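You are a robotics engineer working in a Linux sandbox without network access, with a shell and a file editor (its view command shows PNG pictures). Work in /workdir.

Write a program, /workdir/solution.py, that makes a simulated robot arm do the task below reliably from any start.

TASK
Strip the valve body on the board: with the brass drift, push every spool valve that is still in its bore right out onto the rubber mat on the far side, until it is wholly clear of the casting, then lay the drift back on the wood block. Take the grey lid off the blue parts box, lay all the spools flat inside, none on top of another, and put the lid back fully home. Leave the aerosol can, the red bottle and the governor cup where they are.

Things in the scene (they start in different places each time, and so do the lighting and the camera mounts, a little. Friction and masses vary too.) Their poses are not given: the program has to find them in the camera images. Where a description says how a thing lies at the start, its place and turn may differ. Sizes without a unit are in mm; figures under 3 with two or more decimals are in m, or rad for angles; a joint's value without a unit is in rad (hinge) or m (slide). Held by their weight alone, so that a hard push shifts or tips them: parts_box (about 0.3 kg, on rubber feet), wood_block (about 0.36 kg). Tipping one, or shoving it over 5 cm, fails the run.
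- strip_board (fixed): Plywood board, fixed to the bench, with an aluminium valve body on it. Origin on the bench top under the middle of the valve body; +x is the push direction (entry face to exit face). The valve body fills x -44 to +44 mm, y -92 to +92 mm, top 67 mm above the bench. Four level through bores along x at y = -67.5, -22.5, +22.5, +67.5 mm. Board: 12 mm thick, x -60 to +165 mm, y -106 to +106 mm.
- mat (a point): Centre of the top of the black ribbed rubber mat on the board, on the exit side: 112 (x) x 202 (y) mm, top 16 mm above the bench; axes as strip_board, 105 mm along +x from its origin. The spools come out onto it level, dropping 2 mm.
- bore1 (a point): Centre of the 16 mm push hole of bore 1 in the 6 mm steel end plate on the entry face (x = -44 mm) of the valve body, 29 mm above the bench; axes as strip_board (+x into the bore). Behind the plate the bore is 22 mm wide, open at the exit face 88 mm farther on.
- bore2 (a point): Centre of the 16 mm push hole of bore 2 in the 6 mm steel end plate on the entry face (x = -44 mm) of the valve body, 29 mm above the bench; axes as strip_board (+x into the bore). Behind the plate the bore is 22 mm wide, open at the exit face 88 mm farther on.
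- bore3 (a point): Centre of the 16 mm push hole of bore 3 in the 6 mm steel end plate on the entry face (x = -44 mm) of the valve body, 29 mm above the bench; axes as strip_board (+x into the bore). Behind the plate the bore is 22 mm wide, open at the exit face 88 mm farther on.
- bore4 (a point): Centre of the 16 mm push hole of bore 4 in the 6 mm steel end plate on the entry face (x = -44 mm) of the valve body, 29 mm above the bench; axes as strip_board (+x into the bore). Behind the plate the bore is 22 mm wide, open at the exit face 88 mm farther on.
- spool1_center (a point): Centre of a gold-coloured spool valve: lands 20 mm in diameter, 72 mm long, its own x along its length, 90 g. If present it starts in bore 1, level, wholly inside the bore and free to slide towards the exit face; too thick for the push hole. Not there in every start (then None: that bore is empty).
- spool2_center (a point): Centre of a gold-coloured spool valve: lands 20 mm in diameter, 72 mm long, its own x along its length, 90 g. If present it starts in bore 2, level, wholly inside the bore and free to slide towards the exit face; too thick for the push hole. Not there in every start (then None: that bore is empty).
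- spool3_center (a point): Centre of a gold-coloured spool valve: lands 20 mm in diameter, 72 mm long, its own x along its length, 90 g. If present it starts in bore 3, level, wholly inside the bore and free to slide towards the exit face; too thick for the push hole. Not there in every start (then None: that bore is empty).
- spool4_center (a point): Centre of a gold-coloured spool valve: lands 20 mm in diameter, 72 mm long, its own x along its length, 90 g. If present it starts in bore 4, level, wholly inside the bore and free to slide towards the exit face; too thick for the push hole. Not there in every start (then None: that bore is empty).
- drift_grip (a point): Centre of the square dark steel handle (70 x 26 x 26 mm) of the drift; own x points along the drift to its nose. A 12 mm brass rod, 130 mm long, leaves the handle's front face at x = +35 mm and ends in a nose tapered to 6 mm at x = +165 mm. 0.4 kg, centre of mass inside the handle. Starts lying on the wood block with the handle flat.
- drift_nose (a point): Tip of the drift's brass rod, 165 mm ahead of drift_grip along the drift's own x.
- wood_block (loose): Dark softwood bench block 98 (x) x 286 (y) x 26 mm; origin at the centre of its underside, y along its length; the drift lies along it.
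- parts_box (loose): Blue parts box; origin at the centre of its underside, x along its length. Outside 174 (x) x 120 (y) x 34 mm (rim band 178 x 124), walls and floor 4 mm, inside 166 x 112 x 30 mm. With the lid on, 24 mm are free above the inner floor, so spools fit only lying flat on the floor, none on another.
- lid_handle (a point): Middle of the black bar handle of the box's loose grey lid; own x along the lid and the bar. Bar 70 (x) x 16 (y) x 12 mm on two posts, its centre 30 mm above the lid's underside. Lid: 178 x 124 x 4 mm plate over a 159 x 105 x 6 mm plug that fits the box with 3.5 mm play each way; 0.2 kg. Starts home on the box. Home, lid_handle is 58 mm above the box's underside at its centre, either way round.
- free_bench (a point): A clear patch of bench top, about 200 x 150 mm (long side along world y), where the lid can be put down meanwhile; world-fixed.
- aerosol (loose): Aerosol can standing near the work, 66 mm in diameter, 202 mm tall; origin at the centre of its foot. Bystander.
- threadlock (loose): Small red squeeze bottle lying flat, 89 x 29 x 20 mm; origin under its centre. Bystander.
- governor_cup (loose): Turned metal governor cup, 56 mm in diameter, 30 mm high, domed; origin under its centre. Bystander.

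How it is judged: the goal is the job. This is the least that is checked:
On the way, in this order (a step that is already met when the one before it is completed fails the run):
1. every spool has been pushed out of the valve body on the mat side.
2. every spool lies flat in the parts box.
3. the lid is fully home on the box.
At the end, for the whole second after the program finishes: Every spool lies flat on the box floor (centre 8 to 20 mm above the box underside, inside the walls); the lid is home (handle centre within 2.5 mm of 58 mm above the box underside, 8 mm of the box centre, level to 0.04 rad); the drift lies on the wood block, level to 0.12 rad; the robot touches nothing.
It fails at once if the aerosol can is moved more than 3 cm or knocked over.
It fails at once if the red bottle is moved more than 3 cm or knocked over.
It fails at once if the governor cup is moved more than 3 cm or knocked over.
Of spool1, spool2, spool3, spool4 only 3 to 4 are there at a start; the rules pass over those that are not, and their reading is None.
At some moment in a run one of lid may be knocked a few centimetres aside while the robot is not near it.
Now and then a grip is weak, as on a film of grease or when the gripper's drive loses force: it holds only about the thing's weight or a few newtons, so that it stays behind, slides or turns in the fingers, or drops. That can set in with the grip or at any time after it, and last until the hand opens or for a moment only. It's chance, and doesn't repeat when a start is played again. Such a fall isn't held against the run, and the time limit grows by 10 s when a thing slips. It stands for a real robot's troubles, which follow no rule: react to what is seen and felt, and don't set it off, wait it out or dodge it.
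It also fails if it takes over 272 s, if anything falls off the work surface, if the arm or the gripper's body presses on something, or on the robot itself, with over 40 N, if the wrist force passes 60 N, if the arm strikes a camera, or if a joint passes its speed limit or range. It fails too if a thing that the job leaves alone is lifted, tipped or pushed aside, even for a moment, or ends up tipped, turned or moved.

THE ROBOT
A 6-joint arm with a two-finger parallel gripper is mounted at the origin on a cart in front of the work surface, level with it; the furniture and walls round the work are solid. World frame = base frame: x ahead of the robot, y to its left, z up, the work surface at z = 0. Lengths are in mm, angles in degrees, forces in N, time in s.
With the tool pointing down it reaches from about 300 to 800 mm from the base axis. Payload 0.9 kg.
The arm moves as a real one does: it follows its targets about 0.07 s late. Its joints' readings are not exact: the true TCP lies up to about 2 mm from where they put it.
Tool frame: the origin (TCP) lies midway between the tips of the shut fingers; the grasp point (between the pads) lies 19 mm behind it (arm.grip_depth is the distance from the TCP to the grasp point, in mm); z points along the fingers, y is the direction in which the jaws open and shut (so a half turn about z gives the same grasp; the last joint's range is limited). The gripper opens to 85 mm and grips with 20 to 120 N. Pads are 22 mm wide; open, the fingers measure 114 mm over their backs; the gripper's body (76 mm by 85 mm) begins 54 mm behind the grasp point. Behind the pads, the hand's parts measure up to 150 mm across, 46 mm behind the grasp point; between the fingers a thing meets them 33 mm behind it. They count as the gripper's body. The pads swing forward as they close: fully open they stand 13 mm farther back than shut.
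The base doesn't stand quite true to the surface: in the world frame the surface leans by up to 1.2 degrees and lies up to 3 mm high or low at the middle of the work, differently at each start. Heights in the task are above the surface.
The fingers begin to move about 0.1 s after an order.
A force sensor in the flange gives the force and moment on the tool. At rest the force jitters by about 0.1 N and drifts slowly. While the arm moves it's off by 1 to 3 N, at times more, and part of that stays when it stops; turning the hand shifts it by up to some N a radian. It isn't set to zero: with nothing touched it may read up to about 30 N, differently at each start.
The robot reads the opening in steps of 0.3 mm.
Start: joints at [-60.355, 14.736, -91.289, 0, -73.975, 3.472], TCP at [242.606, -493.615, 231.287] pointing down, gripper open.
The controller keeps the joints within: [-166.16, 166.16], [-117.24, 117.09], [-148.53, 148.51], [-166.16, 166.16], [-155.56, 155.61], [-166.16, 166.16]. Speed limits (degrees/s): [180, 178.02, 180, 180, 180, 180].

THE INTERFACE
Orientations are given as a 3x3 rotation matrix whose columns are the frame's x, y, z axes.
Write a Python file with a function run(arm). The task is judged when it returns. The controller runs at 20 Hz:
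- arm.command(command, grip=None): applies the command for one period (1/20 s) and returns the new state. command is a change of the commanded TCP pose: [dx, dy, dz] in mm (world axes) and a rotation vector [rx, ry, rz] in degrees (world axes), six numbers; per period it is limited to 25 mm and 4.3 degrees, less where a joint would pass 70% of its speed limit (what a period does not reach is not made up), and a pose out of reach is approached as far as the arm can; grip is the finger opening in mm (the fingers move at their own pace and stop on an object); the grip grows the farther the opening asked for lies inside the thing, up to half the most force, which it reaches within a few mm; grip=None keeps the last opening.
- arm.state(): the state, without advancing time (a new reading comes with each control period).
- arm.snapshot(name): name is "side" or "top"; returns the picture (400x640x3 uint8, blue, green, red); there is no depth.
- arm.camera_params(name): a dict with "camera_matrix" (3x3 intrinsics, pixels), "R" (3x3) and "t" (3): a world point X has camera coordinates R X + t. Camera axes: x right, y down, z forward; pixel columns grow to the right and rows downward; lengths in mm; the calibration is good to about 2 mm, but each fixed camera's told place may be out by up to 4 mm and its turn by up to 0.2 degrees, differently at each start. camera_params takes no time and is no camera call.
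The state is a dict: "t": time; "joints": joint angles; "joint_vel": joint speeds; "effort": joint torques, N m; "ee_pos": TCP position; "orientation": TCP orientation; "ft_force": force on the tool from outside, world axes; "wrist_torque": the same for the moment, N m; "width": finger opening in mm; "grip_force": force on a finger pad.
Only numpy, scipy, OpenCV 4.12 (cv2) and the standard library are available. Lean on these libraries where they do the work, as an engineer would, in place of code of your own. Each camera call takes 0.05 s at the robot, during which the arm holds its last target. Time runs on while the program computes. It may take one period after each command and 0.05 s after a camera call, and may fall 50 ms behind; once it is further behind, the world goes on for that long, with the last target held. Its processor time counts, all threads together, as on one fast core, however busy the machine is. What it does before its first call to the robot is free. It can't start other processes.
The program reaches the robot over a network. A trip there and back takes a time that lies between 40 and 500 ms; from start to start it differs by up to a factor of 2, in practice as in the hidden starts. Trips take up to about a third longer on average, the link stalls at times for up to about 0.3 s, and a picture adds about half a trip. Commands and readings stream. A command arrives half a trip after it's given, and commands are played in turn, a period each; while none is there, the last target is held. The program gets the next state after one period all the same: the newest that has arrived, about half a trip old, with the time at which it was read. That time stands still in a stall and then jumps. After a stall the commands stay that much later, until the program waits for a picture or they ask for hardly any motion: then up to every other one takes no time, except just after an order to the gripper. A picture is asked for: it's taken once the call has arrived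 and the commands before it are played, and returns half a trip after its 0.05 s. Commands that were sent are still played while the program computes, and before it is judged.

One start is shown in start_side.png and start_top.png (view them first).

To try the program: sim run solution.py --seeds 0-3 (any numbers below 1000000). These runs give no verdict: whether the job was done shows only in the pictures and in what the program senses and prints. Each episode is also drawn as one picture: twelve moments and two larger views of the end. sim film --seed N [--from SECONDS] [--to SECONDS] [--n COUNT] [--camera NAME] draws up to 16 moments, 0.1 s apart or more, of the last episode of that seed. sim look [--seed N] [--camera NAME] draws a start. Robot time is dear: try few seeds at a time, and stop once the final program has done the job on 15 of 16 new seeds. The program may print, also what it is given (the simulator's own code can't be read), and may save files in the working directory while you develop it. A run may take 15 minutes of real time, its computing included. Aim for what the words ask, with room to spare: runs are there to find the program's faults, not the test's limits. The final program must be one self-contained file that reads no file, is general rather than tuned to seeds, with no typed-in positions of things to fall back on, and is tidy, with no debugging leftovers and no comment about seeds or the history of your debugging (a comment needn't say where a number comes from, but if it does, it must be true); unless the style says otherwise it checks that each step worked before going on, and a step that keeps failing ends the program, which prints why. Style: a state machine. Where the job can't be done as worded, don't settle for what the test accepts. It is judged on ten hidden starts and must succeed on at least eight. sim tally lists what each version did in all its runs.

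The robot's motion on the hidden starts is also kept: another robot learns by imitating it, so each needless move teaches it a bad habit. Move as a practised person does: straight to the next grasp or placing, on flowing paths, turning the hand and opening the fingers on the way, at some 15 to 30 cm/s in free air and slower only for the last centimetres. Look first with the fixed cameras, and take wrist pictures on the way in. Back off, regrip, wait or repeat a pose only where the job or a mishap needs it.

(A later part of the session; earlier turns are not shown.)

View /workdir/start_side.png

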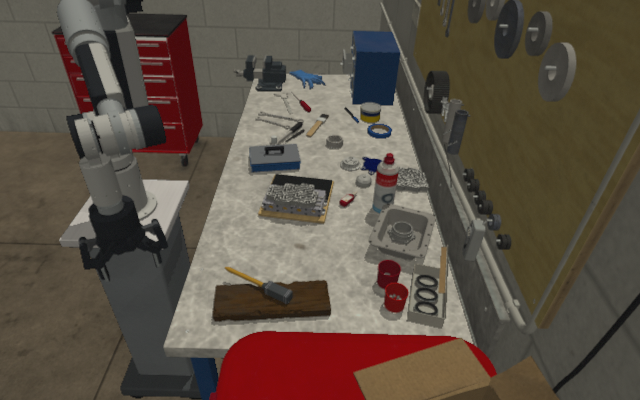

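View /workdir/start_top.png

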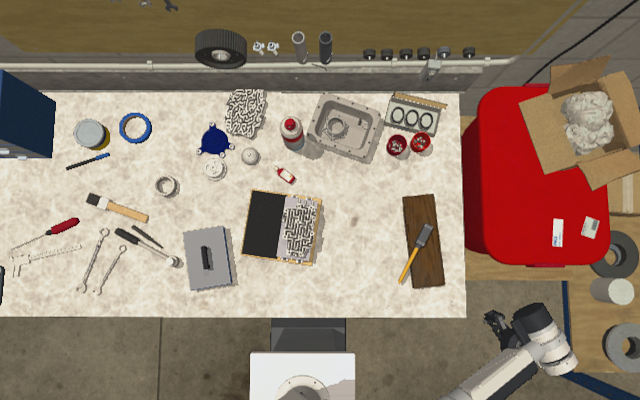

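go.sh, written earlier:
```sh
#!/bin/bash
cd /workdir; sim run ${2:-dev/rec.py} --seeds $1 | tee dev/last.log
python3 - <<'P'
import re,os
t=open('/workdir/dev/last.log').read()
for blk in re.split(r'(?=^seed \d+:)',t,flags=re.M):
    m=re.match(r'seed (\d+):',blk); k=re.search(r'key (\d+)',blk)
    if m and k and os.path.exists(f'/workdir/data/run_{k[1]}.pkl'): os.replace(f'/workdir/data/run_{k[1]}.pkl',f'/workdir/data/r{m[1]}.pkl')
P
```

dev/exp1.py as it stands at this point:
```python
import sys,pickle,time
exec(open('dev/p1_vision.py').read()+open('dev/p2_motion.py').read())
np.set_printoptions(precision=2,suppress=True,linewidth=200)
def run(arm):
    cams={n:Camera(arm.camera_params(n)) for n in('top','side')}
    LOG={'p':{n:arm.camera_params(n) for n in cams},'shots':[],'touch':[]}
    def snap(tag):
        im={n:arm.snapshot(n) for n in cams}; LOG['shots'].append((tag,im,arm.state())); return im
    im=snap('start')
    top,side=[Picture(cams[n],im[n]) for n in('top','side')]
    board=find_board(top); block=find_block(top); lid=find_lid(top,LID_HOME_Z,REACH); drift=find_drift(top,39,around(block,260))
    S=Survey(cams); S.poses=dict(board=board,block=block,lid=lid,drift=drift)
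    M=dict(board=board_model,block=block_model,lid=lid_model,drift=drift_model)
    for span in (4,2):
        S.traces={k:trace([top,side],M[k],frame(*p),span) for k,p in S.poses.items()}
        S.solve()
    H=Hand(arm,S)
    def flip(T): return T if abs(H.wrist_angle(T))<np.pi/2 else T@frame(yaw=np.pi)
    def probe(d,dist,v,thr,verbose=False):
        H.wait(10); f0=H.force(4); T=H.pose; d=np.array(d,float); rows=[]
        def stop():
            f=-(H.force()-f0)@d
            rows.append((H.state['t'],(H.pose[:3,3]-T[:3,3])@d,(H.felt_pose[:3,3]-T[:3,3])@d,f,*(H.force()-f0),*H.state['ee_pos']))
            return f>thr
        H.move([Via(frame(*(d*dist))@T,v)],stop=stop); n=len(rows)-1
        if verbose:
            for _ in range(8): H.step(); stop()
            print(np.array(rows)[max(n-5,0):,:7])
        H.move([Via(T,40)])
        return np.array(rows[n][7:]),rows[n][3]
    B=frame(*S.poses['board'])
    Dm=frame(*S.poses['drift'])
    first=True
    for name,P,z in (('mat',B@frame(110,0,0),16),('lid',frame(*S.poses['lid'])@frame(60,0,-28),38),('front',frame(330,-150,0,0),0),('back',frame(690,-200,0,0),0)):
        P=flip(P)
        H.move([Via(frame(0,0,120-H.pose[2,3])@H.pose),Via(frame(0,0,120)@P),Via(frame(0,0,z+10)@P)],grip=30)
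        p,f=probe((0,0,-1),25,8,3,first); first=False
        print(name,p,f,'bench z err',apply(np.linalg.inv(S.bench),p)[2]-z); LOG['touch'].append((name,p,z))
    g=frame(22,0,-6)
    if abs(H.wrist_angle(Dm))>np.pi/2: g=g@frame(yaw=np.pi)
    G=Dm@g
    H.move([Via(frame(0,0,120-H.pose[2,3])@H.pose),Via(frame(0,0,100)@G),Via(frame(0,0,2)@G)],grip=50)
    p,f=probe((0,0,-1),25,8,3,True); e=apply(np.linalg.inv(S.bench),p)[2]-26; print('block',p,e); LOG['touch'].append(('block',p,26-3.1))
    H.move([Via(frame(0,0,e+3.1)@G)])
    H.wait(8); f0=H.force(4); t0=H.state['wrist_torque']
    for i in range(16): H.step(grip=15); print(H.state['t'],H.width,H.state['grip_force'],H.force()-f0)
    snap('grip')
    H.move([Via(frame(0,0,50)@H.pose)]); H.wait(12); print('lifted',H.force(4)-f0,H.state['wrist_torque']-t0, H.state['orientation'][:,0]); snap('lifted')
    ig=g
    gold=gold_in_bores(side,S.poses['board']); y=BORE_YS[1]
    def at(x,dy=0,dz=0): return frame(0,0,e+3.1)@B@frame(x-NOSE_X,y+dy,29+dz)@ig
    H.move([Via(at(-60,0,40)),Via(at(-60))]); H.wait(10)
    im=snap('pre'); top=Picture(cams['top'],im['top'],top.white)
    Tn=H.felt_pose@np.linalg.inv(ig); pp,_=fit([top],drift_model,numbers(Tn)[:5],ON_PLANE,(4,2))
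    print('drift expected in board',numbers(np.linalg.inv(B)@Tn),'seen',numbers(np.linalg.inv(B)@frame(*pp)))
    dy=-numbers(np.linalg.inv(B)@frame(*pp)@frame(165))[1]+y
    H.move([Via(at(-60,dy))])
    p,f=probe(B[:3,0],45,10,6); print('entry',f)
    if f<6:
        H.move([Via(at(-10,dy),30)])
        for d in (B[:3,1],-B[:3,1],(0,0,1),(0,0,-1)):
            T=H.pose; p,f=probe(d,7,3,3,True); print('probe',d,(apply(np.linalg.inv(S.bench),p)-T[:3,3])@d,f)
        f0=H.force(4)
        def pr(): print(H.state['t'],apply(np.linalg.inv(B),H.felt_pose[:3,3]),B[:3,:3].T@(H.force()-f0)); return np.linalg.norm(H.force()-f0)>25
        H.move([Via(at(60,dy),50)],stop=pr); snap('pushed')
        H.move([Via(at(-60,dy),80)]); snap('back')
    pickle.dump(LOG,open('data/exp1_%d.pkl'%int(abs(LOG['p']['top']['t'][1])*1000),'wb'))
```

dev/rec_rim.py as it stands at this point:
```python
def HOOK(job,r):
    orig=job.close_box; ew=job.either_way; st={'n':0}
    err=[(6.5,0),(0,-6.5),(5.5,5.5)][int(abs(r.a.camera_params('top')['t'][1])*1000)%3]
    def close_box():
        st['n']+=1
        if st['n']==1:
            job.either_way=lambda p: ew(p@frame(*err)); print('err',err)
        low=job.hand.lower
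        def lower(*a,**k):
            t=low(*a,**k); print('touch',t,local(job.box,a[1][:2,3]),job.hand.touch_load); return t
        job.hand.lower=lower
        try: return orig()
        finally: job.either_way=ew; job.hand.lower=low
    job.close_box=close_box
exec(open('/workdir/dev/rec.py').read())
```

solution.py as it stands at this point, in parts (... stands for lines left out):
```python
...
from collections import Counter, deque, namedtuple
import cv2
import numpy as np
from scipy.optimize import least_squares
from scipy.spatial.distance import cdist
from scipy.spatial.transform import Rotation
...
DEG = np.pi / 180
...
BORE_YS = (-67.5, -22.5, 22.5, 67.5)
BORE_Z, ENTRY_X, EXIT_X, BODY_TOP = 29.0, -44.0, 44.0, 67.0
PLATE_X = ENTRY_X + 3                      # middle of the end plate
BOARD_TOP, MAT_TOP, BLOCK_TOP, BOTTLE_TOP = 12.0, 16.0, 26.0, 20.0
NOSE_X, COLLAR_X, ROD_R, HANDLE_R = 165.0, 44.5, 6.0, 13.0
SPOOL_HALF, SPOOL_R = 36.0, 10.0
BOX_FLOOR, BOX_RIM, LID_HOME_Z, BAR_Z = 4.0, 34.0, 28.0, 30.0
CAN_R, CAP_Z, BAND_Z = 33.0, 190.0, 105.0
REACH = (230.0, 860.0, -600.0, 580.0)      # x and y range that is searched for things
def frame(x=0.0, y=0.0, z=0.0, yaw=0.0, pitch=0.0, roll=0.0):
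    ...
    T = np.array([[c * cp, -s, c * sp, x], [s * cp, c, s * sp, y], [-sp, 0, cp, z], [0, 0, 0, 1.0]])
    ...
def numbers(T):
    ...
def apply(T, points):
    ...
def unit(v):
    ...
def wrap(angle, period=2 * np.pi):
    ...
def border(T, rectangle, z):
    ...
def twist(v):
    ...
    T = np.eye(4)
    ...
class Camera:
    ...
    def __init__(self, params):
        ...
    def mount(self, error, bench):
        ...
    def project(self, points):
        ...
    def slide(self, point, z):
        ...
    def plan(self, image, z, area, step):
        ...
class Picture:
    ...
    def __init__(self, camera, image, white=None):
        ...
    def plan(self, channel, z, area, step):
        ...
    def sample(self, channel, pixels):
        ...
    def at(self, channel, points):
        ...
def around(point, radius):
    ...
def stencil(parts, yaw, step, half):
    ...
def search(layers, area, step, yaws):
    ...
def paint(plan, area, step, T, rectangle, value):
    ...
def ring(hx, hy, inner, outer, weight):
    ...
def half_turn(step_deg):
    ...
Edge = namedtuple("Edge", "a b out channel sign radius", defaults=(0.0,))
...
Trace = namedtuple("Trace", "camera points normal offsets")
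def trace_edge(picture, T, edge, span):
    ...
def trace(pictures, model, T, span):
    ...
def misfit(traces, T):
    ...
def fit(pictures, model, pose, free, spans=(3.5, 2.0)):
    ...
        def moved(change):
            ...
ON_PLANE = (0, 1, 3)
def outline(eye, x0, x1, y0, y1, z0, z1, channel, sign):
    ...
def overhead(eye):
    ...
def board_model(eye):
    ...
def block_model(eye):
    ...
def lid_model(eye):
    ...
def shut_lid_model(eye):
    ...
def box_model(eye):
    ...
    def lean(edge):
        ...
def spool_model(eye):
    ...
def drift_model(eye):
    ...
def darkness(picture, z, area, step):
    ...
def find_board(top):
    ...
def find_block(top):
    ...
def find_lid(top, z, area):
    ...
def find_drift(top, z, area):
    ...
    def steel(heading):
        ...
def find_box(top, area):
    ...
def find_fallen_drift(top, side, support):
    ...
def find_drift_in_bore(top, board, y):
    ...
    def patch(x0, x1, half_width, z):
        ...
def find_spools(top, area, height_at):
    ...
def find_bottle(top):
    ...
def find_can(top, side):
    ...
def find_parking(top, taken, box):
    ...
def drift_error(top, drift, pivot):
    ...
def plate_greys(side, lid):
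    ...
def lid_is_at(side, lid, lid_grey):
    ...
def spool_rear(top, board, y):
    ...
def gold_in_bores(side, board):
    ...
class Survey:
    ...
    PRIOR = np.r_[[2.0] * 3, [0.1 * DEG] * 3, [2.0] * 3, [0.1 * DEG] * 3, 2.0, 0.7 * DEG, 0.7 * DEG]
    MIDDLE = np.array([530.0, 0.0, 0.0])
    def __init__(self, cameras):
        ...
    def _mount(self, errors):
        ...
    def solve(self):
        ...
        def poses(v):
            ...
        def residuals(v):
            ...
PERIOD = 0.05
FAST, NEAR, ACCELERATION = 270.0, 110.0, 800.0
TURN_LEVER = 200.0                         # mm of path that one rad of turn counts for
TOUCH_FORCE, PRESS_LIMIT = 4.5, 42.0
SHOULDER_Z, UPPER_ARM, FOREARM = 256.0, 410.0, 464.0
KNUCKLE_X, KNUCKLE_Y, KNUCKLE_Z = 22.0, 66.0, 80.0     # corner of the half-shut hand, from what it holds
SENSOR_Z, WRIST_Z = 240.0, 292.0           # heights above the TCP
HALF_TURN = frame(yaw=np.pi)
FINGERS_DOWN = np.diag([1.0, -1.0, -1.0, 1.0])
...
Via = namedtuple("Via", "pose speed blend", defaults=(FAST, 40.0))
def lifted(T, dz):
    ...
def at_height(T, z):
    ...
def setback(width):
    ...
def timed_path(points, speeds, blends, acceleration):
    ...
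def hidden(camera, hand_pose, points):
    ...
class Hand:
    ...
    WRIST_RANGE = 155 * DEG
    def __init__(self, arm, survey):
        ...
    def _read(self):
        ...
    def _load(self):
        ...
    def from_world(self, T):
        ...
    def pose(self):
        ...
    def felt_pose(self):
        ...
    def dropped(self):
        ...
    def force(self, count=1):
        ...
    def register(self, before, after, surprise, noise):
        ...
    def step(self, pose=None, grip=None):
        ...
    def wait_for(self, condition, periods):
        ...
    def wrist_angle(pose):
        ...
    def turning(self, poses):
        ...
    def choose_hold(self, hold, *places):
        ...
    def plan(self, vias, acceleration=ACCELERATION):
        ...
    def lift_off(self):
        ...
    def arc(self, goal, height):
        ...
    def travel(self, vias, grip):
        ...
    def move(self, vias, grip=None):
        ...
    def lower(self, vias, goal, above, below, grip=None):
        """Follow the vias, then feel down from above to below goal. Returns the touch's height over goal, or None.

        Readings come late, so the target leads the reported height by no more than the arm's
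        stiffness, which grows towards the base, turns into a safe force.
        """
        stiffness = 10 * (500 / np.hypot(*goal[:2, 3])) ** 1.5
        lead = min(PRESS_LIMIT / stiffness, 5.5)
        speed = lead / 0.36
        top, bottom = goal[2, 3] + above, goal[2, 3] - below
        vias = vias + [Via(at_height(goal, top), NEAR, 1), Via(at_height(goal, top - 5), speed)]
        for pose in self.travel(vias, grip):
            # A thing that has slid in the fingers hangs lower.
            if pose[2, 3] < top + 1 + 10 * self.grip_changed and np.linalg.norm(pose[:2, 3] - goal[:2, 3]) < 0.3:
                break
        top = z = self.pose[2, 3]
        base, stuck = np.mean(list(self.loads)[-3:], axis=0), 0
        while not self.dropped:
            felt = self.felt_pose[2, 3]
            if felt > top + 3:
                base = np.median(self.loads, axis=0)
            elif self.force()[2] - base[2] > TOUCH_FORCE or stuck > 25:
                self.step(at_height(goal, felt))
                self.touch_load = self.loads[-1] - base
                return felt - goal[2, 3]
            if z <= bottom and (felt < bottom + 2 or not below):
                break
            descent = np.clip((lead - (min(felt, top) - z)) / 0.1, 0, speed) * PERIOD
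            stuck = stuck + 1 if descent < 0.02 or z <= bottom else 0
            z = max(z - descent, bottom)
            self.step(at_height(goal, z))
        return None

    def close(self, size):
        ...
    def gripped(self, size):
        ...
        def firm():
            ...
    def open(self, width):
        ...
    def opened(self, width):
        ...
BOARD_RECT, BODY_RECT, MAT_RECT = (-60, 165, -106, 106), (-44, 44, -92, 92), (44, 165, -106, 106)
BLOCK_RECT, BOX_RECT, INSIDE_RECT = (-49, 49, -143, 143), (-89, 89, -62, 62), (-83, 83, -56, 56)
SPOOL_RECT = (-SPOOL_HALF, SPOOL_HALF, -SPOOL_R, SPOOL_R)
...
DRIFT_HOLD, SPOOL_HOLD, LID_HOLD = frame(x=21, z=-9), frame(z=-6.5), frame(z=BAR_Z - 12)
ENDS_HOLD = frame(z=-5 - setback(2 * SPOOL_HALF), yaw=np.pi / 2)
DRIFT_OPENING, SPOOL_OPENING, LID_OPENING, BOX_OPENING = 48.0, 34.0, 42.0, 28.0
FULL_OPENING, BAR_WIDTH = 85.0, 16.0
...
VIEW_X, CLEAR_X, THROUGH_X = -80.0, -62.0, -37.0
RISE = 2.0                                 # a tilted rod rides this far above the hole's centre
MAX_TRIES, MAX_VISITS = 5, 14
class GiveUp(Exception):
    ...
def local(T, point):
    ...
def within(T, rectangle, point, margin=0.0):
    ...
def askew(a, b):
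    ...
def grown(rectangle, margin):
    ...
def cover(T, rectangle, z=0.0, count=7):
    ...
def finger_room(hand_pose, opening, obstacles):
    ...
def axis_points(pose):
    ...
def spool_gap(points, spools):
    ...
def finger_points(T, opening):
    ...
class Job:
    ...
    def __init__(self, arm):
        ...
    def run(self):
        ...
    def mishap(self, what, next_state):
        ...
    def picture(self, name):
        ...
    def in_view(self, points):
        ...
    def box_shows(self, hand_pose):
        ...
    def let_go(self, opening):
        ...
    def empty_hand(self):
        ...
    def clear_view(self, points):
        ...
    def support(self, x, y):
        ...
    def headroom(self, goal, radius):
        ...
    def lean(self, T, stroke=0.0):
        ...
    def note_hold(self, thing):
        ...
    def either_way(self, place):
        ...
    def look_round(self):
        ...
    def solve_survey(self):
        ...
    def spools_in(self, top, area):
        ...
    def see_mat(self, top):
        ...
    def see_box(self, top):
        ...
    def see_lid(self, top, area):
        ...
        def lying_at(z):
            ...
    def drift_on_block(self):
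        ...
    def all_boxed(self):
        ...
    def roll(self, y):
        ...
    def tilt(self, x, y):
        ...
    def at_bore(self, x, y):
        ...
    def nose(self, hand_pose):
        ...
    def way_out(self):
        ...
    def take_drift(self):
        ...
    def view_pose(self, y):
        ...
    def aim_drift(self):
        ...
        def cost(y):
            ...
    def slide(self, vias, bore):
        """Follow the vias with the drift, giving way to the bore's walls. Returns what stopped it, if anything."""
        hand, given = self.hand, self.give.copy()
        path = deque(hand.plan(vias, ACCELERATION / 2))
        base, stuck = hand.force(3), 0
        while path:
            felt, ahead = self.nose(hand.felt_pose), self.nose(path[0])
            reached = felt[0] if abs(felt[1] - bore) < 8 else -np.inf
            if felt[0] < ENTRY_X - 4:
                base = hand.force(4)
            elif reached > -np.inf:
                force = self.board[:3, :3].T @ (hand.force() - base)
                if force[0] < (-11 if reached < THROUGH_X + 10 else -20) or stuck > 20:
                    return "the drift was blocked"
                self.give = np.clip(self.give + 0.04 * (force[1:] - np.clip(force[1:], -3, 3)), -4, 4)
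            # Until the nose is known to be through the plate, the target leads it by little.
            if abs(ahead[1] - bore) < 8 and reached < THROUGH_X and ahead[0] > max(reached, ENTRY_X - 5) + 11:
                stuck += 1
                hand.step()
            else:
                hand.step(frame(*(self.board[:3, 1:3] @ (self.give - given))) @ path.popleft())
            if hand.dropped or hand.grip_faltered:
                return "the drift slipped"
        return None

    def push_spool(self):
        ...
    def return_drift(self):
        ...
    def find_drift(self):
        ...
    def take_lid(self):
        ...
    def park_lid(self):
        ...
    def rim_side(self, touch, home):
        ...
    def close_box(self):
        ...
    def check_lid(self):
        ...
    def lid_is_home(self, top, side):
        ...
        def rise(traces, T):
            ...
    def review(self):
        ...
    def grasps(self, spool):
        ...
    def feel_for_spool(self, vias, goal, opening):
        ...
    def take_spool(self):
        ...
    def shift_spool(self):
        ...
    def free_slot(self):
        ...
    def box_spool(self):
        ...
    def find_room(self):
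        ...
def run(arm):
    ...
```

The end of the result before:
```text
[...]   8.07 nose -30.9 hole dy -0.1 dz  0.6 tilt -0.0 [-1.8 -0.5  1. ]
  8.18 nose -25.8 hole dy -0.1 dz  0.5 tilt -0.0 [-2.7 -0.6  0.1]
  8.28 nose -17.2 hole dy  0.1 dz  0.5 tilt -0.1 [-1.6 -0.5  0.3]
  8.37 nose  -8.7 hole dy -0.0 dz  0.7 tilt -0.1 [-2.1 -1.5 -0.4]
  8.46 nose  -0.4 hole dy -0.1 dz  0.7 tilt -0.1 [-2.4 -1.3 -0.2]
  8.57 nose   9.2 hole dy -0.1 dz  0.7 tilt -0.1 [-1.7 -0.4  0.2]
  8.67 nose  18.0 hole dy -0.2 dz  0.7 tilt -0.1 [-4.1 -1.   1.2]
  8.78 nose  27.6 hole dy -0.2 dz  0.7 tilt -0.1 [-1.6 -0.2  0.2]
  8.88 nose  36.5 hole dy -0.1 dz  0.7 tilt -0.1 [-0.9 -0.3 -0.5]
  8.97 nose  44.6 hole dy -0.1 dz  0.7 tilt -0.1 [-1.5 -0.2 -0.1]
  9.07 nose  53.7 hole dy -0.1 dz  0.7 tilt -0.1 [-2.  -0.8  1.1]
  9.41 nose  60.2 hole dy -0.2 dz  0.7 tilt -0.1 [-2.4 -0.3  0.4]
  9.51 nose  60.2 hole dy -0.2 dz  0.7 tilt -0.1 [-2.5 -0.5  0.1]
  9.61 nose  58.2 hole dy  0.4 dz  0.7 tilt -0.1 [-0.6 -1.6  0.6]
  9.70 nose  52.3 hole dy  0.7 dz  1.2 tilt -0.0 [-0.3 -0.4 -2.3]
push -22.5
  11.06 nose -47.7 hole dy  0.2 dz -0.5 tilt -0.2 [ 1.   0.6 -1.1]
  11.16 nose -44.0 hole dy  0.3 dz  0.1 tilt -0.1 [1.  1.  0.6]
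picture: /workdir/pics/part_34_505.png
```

```bash
cd /workdir && python3 - <<'P'
def sub(path,a,b):
    s=open(path).read(); assert s.count(a)==1,(a,s.count(a)); open(path,'w').write(s.replace(a,b))
V,M,J='dev/p1_vision.py','dev/p2_motion.py','dev/p3_job.py'
sub(J,'''            if felt[0] < ENTRY_X - 4:
                base = hand.force(4)
            elif reached > -np.inf:
                force = self.board[:3, :3].T @ (hand.force() - base)
                if force[0] < (-11 if reached < THROUGH_X + 10 else -20) or stuck > 20:
                    return "the drift was blocked"
''','''            force = self.board[:3, :3].T @ (hand.force() - base)
            if force[0] < (-11 if reached < THROUGH_X + 10 else -20) or stuck > 20:
                return "the drift was blocked"
            if felt[0] < ENTRY_X - 4:
                base = base + 0.15 * (hand.force() - base)
            elif reached > -np.inf:
''')
sub(M,'''            if felt > top + 3:
                base = np.median(self.loads, axis=0)
            elif self.force()[2] - base[2] > TOUCH_FORCE or stuck > 25:
                self.step(at_height(goal, felt))
                self.touch_load = self.loads[-1] - base
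                return felt - goal[2, 3]
''','''            braking = felt > top + 3
            if self.force()[2] - base[2] > TOUCH_FORCE * (2.5 if braking else 1) or stuck > 25:
                self.step(at_height(goal, felt))
                self.touch_load = self.loads[-1] - base
                return felt - goal[2, 3]
            if braking:
                base = np.median(self.loads, axis=0)
''')
P
cat dev/p1_vision.py dev/p2_motion.py dev/p3_job.py > solution.py; python3 -m pyflakes solution.py; grep -n "while " solution.py
cat > dev/rec_blk.py <<'P'
def HOOK(job,r):
    orig=job.push_spool; st={'n':0}
    def push_spool():
        st['n']+=1
        if st['n']==1: job.hold=frame(7,0,8)@job.hold   # nose is really 7 farther on and 8 higher
        return orig()
    job.push_spool=push_spool
exec(open('/workdir/dev/rec.py').read())
P
dev/go.sh 505 dev/rec_blk.py | cut -c1-500; sim tally | tail -2
```

```text
814:        while not self.dropped:
953:        while state is not None:
1260:        while path:
1289:        while not trouble:
1601:        # The spools are counted once more while the lid is gripped, if the box shows from there.
seed 505: ran (71.38 s, 1.39 s of it while the program computed)
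  peaks (forces smoothed over 0.04 s; joint_speed as a share of its limit): {'wrist_N': 21.15, 'joint_speed': 0.27}
  printed:
    6.9 s: the drift was blocked
    DONE
    FINAL lid [-0.1 -1.4  0. ] 0.11860192708808565
    look_round@0.0 take_drift@0.2 aim_drift@4.4 push_spool@6.1 return_drift@6.9 find_drift@11.4 take_drift@13.5 aim_drift@16.9 push_spool@19.4 push_spool@22.2 push_spool@25.9 return_drift@29.4 take_lid@33.6 park_lid@39.2 take_spool@43.1 box_spool@46.4 take_spool@49.2 box_spool@51.3 take_spool@54.2 box_spool@56.2 take_lid@59.5 close_box@63.5
    offset [-0.5  2.9] perr 0.7451538217798408 give [ 0.  -2.3]
    key 577390
seed 505 drawn, picture: /workdir/pics/film_113_505.png
1 run
version 19, dev/rec_blk.py: 1 runs, on seeds 505; peak wrist force 21 N, highest fall 0 mm, largest shift of a thing to be left alone 0 mm
The program as it stands hasn't run.
```

```bash
cd /workdir && sim run solution.py --seeds 600-605 | grep -v drawn; sim tally | tail -1
```

```text
seed 600: ran (53.65 s, 0.92 s of it while the program computed)
  peaks (forces smoothed over 0.04 s; joint_speed as a share of its limit): {'wrist_N': 31.21, 'joint_speed': 0.44}
  printed:
    Done: the spools are boxed, the lid is home and the drift is on its block.
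seed 601: ran (63.16 s, 1.09 s of it while the program computed)
  peaks (forces smoothed over 0.04 s; joint_speed as a share of its limit): {'wrist_N': 32.96, 'joint_speed': 0.27}
  printed:
    Done: the spools are boxed, the lid is home and the drift is on its block.
seed 602: ran (59.08 s, 1.23 s of it while the program computed)
  peaks (forces smoothed over 0.04 s; joint_speed as a share of its limit): {'wrist_N': 23.89, 'joint_speed': 0.27}
  printed:
    31.8 s: a spool was dropped
    Done: the spools are boxed, the lid is home and the drift is on its block.
seed 603: ran (66.38 s, 1.22 s of it while the program computed)
  peaks (forces smoothed over 0.04 s; joint_speed as a share of its limit): {'wrist_N': 28.23, 'joint_speed': 0.44}
  printed:
    Done: the spools are boxed, the lid is home and the drift is on its block.
seed 604: ran (66.13 s, 1.08 s of it while the program computed)
  peaks (forces smoothed over 0.04 s; joint_speed as a share of its limit): {'wrist_N': 21.57, 'joint_speed': 0.43}
  printed:
    Done: the spools are boxed, the lid is home and the drift is on its block.
seed 605: ran (76.89 s, 1.47 s of it while the program computed)
  peaks (forces smoothed over 0.04 s; joint_speed as a share of its limit): {'wrist_N': 25.29, 'joint_speed': 0.43}
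  printed:
    6.7 s: the drift has shifted in the fingers
    Done: the spools are boxed, the lid is home and the drift is on its block.
6 run
version 20, solution.py as it stands: 6 runs, on seeds 600-605; peak wrist force 33 N, highest fall 1 mm, largest shift of a thing to be left alone 0 mm
```

```bash
cd /workdir && sim run solution.py --seeds 606-610 | grep -v drawn; sim tally | tail -1
```

```text
seed 606: ran (54.6 s, 0.97 s of it while the program computed)
  peaks (forces smoothed over 0.04 s; joint_speed as a share of its limit): {'wrist_N': 20.31, 'joint_speed': 0.3}
  printed:
    Done: the spools are boxed, the lid is home and the drift is on its block.
seed 607: ran (53.98 s, 0.97 s of it while the program computed)
  peaks (forces smoothed over 0.04 s; joint_speed as a share of its limit): {'wrist_N': 23.47, 'joint_speed': 0.4}
  printed:
    Done: the spools are boxed, the lid is home and the drift is on its block.
seed 608: ran (59.41 s, 1.17 s of it while the program computed)
  peaks (forces smoothed over 0.04 s; joint_speed as a share of its limit): {'wrist_N': 29.82, 'joint_speed': 0.24}
  printed:
    25.8 s: the lid was dropped
    Done: the spools are boxed, the lid is home and the drift is on its block.
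seed 609: ran (59.58 s, 1.55 s of it while the program computed)
  peaks (forces smoothed over 0.04 s; joint_speed as a share of its limit): {'wrist_N': 26.14, 'joint_speed': 0.43}
  printed:
    49.4 s: the lid was dropped
    Done: the spools are boxed, the lid is home and the drift is on its block.
seed 610: ran (54.75 s, 0.94 s of it while the program computed)
  peaks (forces smoothed over 0.04 s; joint_speed as a share of its limit): {'wrist_N': 29.32, 'joint_speed': 0.44}
  printed:
    Done: the spools are boxed, the lid is home and the drift is on its block.
5 run
version 20, solution.py as it stands: 11 runs, on seeds 600-610; peak wrist force 33 N, highest fall 1 mm, largest shift of a thing to be left alone 0 mm
```

```bash
cd /workdir && sim run solution.py --seeds 611-615 | grep -v drawn; sim tally | tail -1; python3 - <<'P'
import cv2,glob,numpy as np
for name,seeds in (('e1',range(600,608)),('e2',range(608,616))):
    T=[]
    for s in seeds:
        im=cv2.imread(glob.glob(f'/workdir/pics/film_*_{s}.png')[-1])
        a=im[675+110:675+380,40:480]; b=im[675+110:675+380,770:1040]; c=cv2.resize(im[450+50:450+185,600+80:600+200],(240,270),interpolation=cv2.INTER_CUBIC)
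        t=np.hstack([c,a,b]); cv2.putText(t,str(s),(5,22),0,.8,(255,0,0),2); T.append(t)
    cv2.imwrite(f'/workdir/pics/{name}.png',np.vstack([np.hstack(T[i:i+2]) for i in range(0,8,2)]))
P
```

View /workdir/pics/e1.png

View /workdir/pics/e2.png

```text
seed 611: ran (64.71 s, 1.02 s of it while the program computed)
  peaks (forces smoothed over 0.04 s; joint_speed as a share of its limit): {'wrist_N': 28.36, 'joint_speed': 0.43}
  printed:
    Done: the spools are boxed, the lid is home and the drift is on its block.
seed 612: ran (63.32 s, 1.07 s of it while the program computed)
  peaks (forces smoothed over 0.04 s; joint_speed as a share of its limit): {'wrist_N': 30.17, 'joint_speed': 0.28}
  printed:
    Done: the spools are boxed, the lid is home and the drift is on its block.
seed 613: ran (66.76 s, 1.17 s of it while the program computed)
  peaks (forces smoothed over 0.04 s; joint_speed as a share of its limit): {'wrist_N': 33.88, 'joint_speed': 0.43}
  printed:
    Done: the spools are boxed, the lid is home and the drift is on its block.
seed 614: ran (54.19 s, 1.02 s of it while the program computed)
  peaks (forces smoothed over 0.04 s; joint_speed as a share of its limit): {'wrist_N': 30.45, 'joint_speed': 0.35}
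  printed:
    Done: the spools are boxed, the lid is home and the drift is on its block.
seed 615: ran (57.93 s, 0.92 s of it while the program computed)
  peaks (forces smoothed over 0.04 s; joint_speed as a share of its limit): {'wrist_N': 31.83, 'joint_speed': 0.43}
  printed:
    Done: the spools are boxed, the lid is home and the drift is on its block.
5 run
version 20, solution.py as it stands: 16 runs, on seeds 600-615; peak wrist force 34 N, highest fall 1 mm, largest shift of a thing to be left alone 0 mm
```

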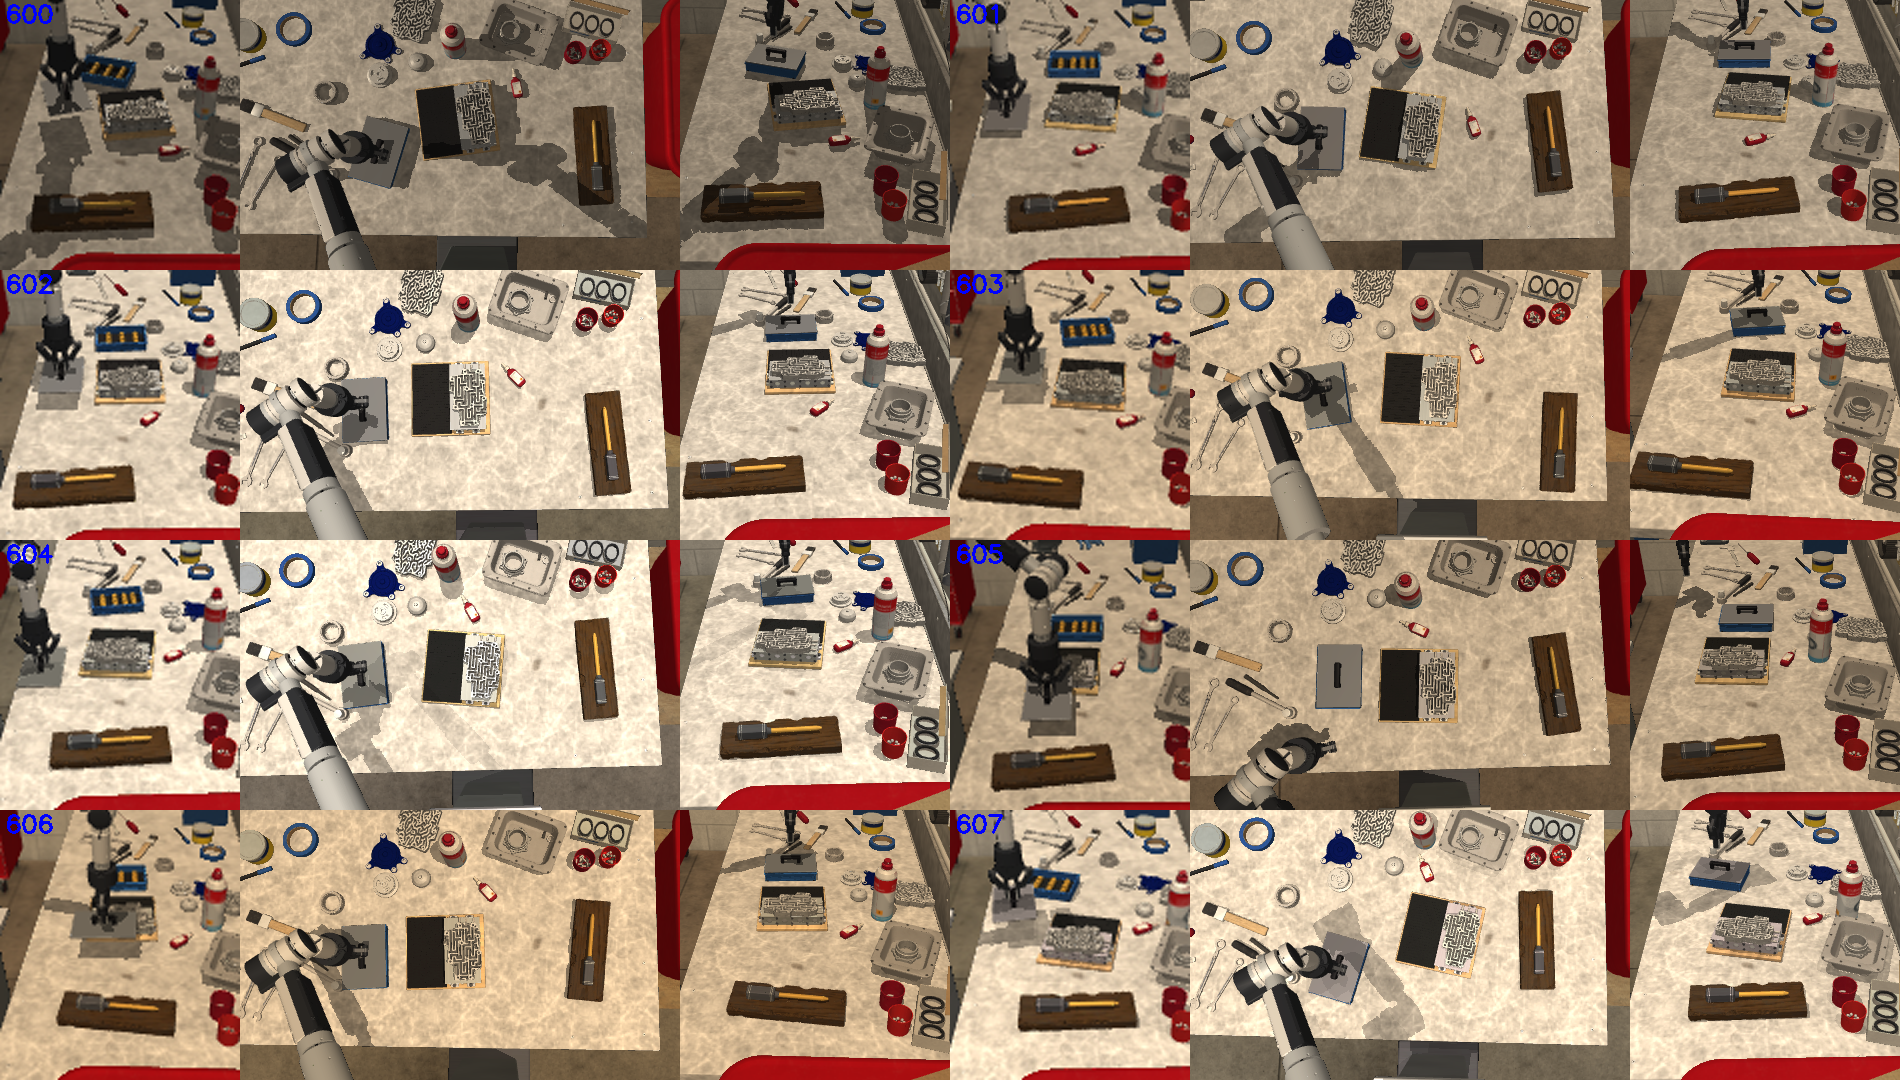

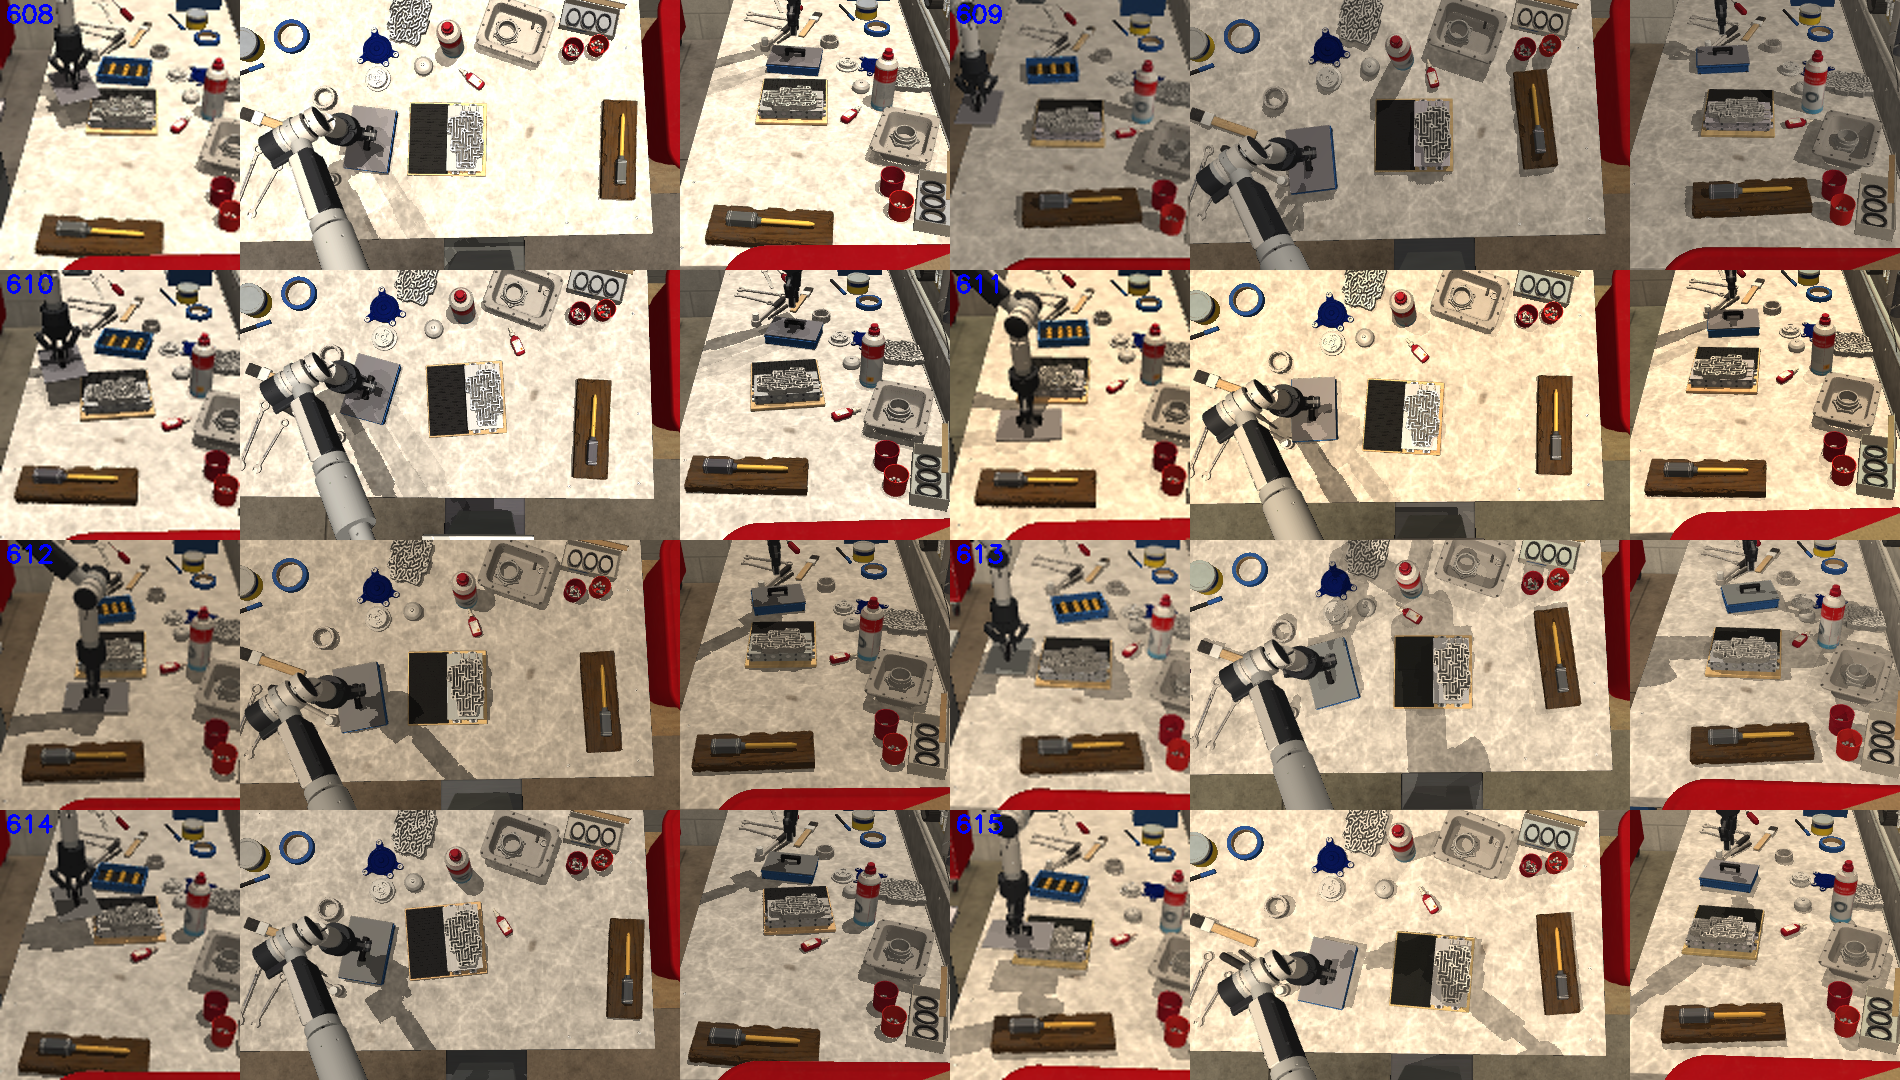

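```bash
cd /workdir && for s in 600 602 606 607 608 609 610 614 615 601; do f=$(sim look --seed $s --camera side | grep -o '/[^ ]*png'); cp $f pics/lk_$s.png; done; python3 - <<'P'
import cv2,numpy as np
T=[]
for s in (600,602,606,607,608,609,610,614,615,601):
    im=cv2.imread(f'/workdir/pics/lk_{s}.png'); k=im.shape[1]/640
    t=cv2.resize(im[int(175*k):int(245*k),int(255*k):int(375*k)],(600,350),interpolation=cv2.INTER_CUBIC); t=np.clip(t*(150/t.mean()),0,255).astype(np.uint8); cv2.putText(t,str(s),(5,22),0,.8,(255,0,0),2); T.append(t)
T+=[T[0]*0]*2; cv2.imwrite('/workdir/pics/b.png',np.vstack([np.hstack(T[i:i+3]) for i in range(0,12,3)]))
P
sim tally | tail -1
```

View /workdir/pics/b.png

```text
version 20, solution.py as it stands: 16 runs, on seeds 600-615; peak wrist force 34 N, highest fall 1 mm, largest shift of a thing to be left alone 0 mm
```

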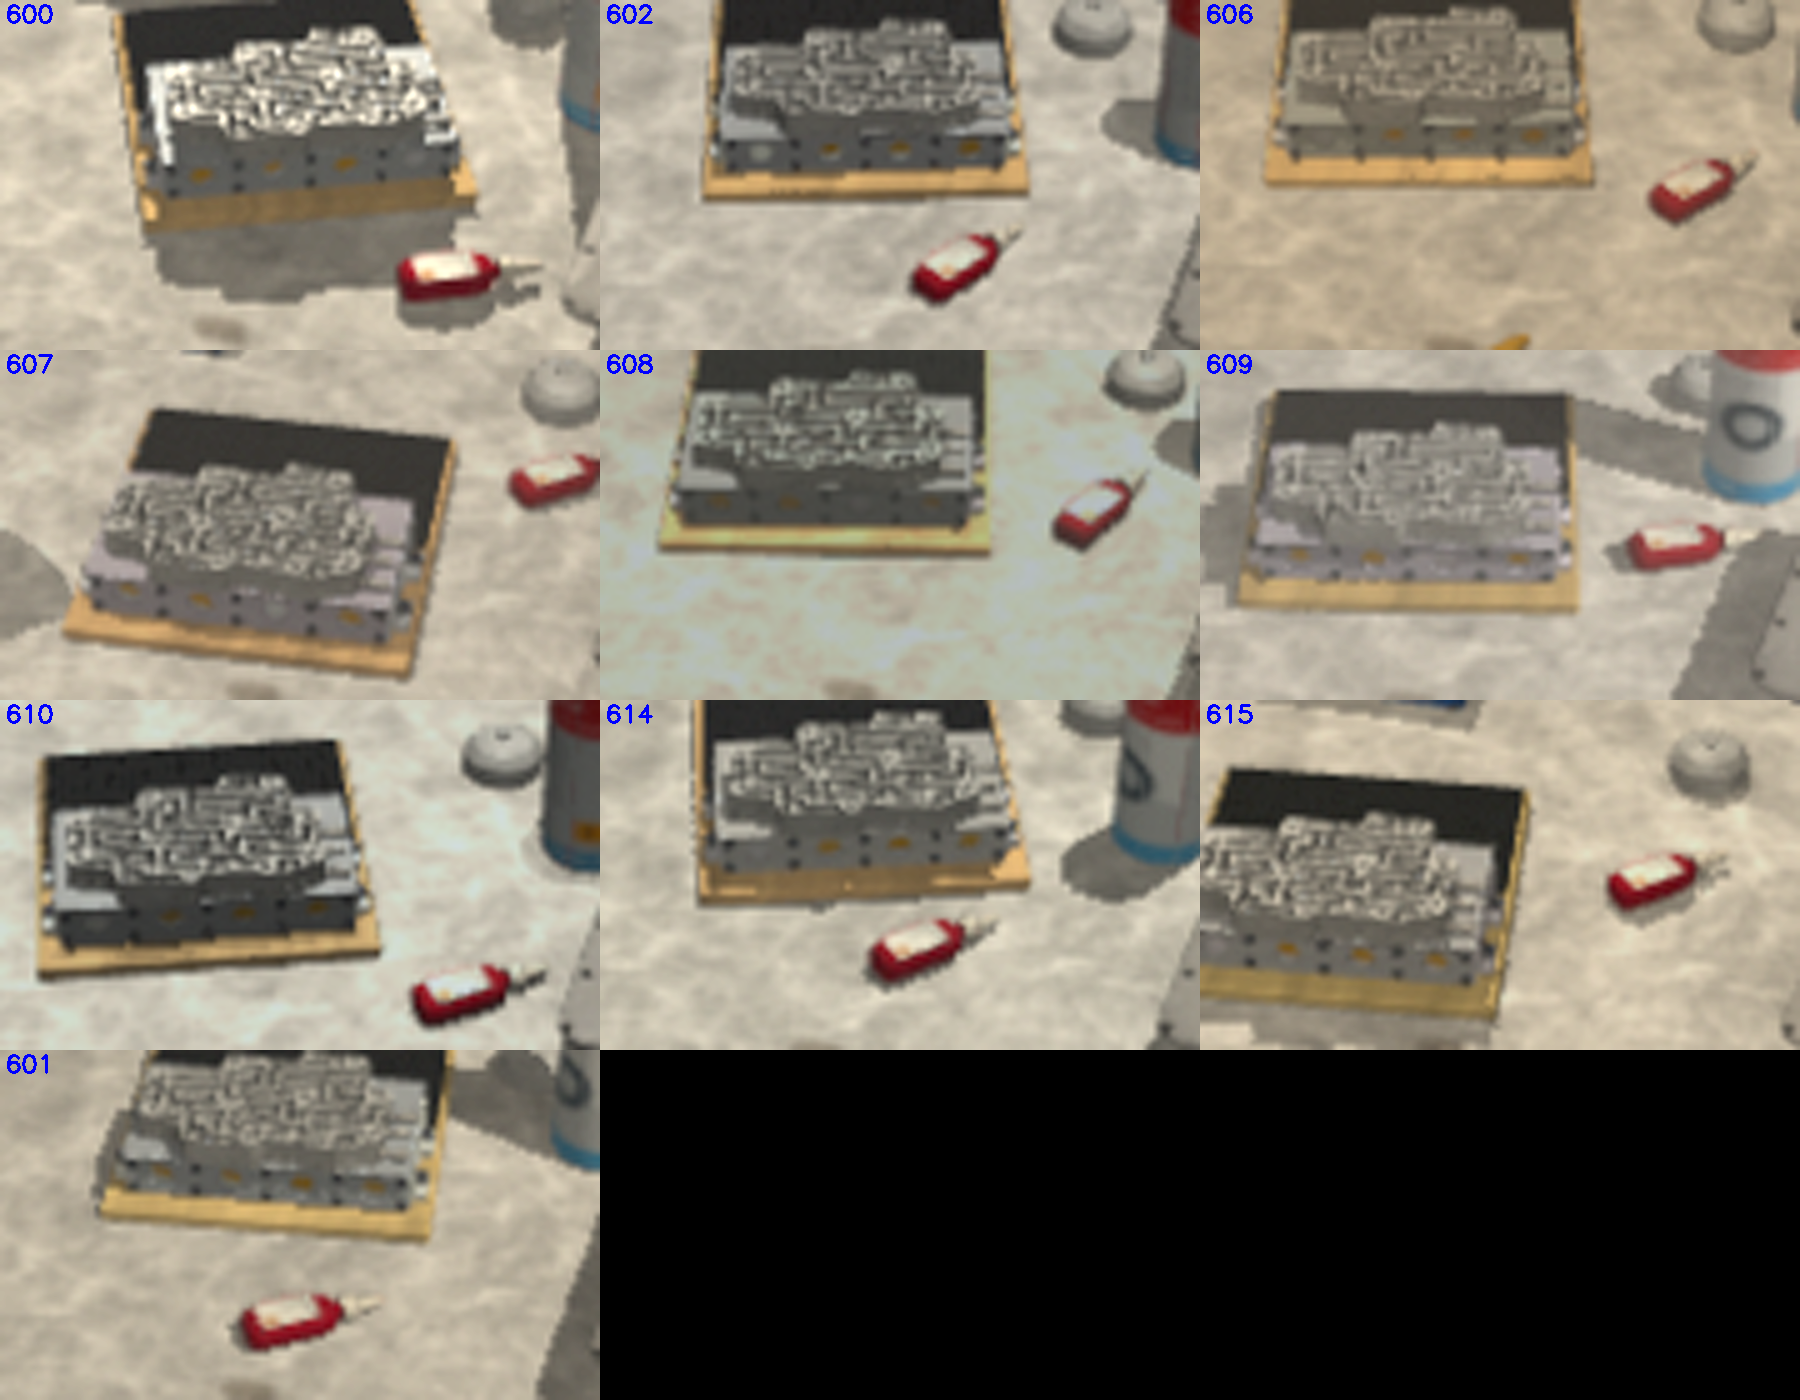

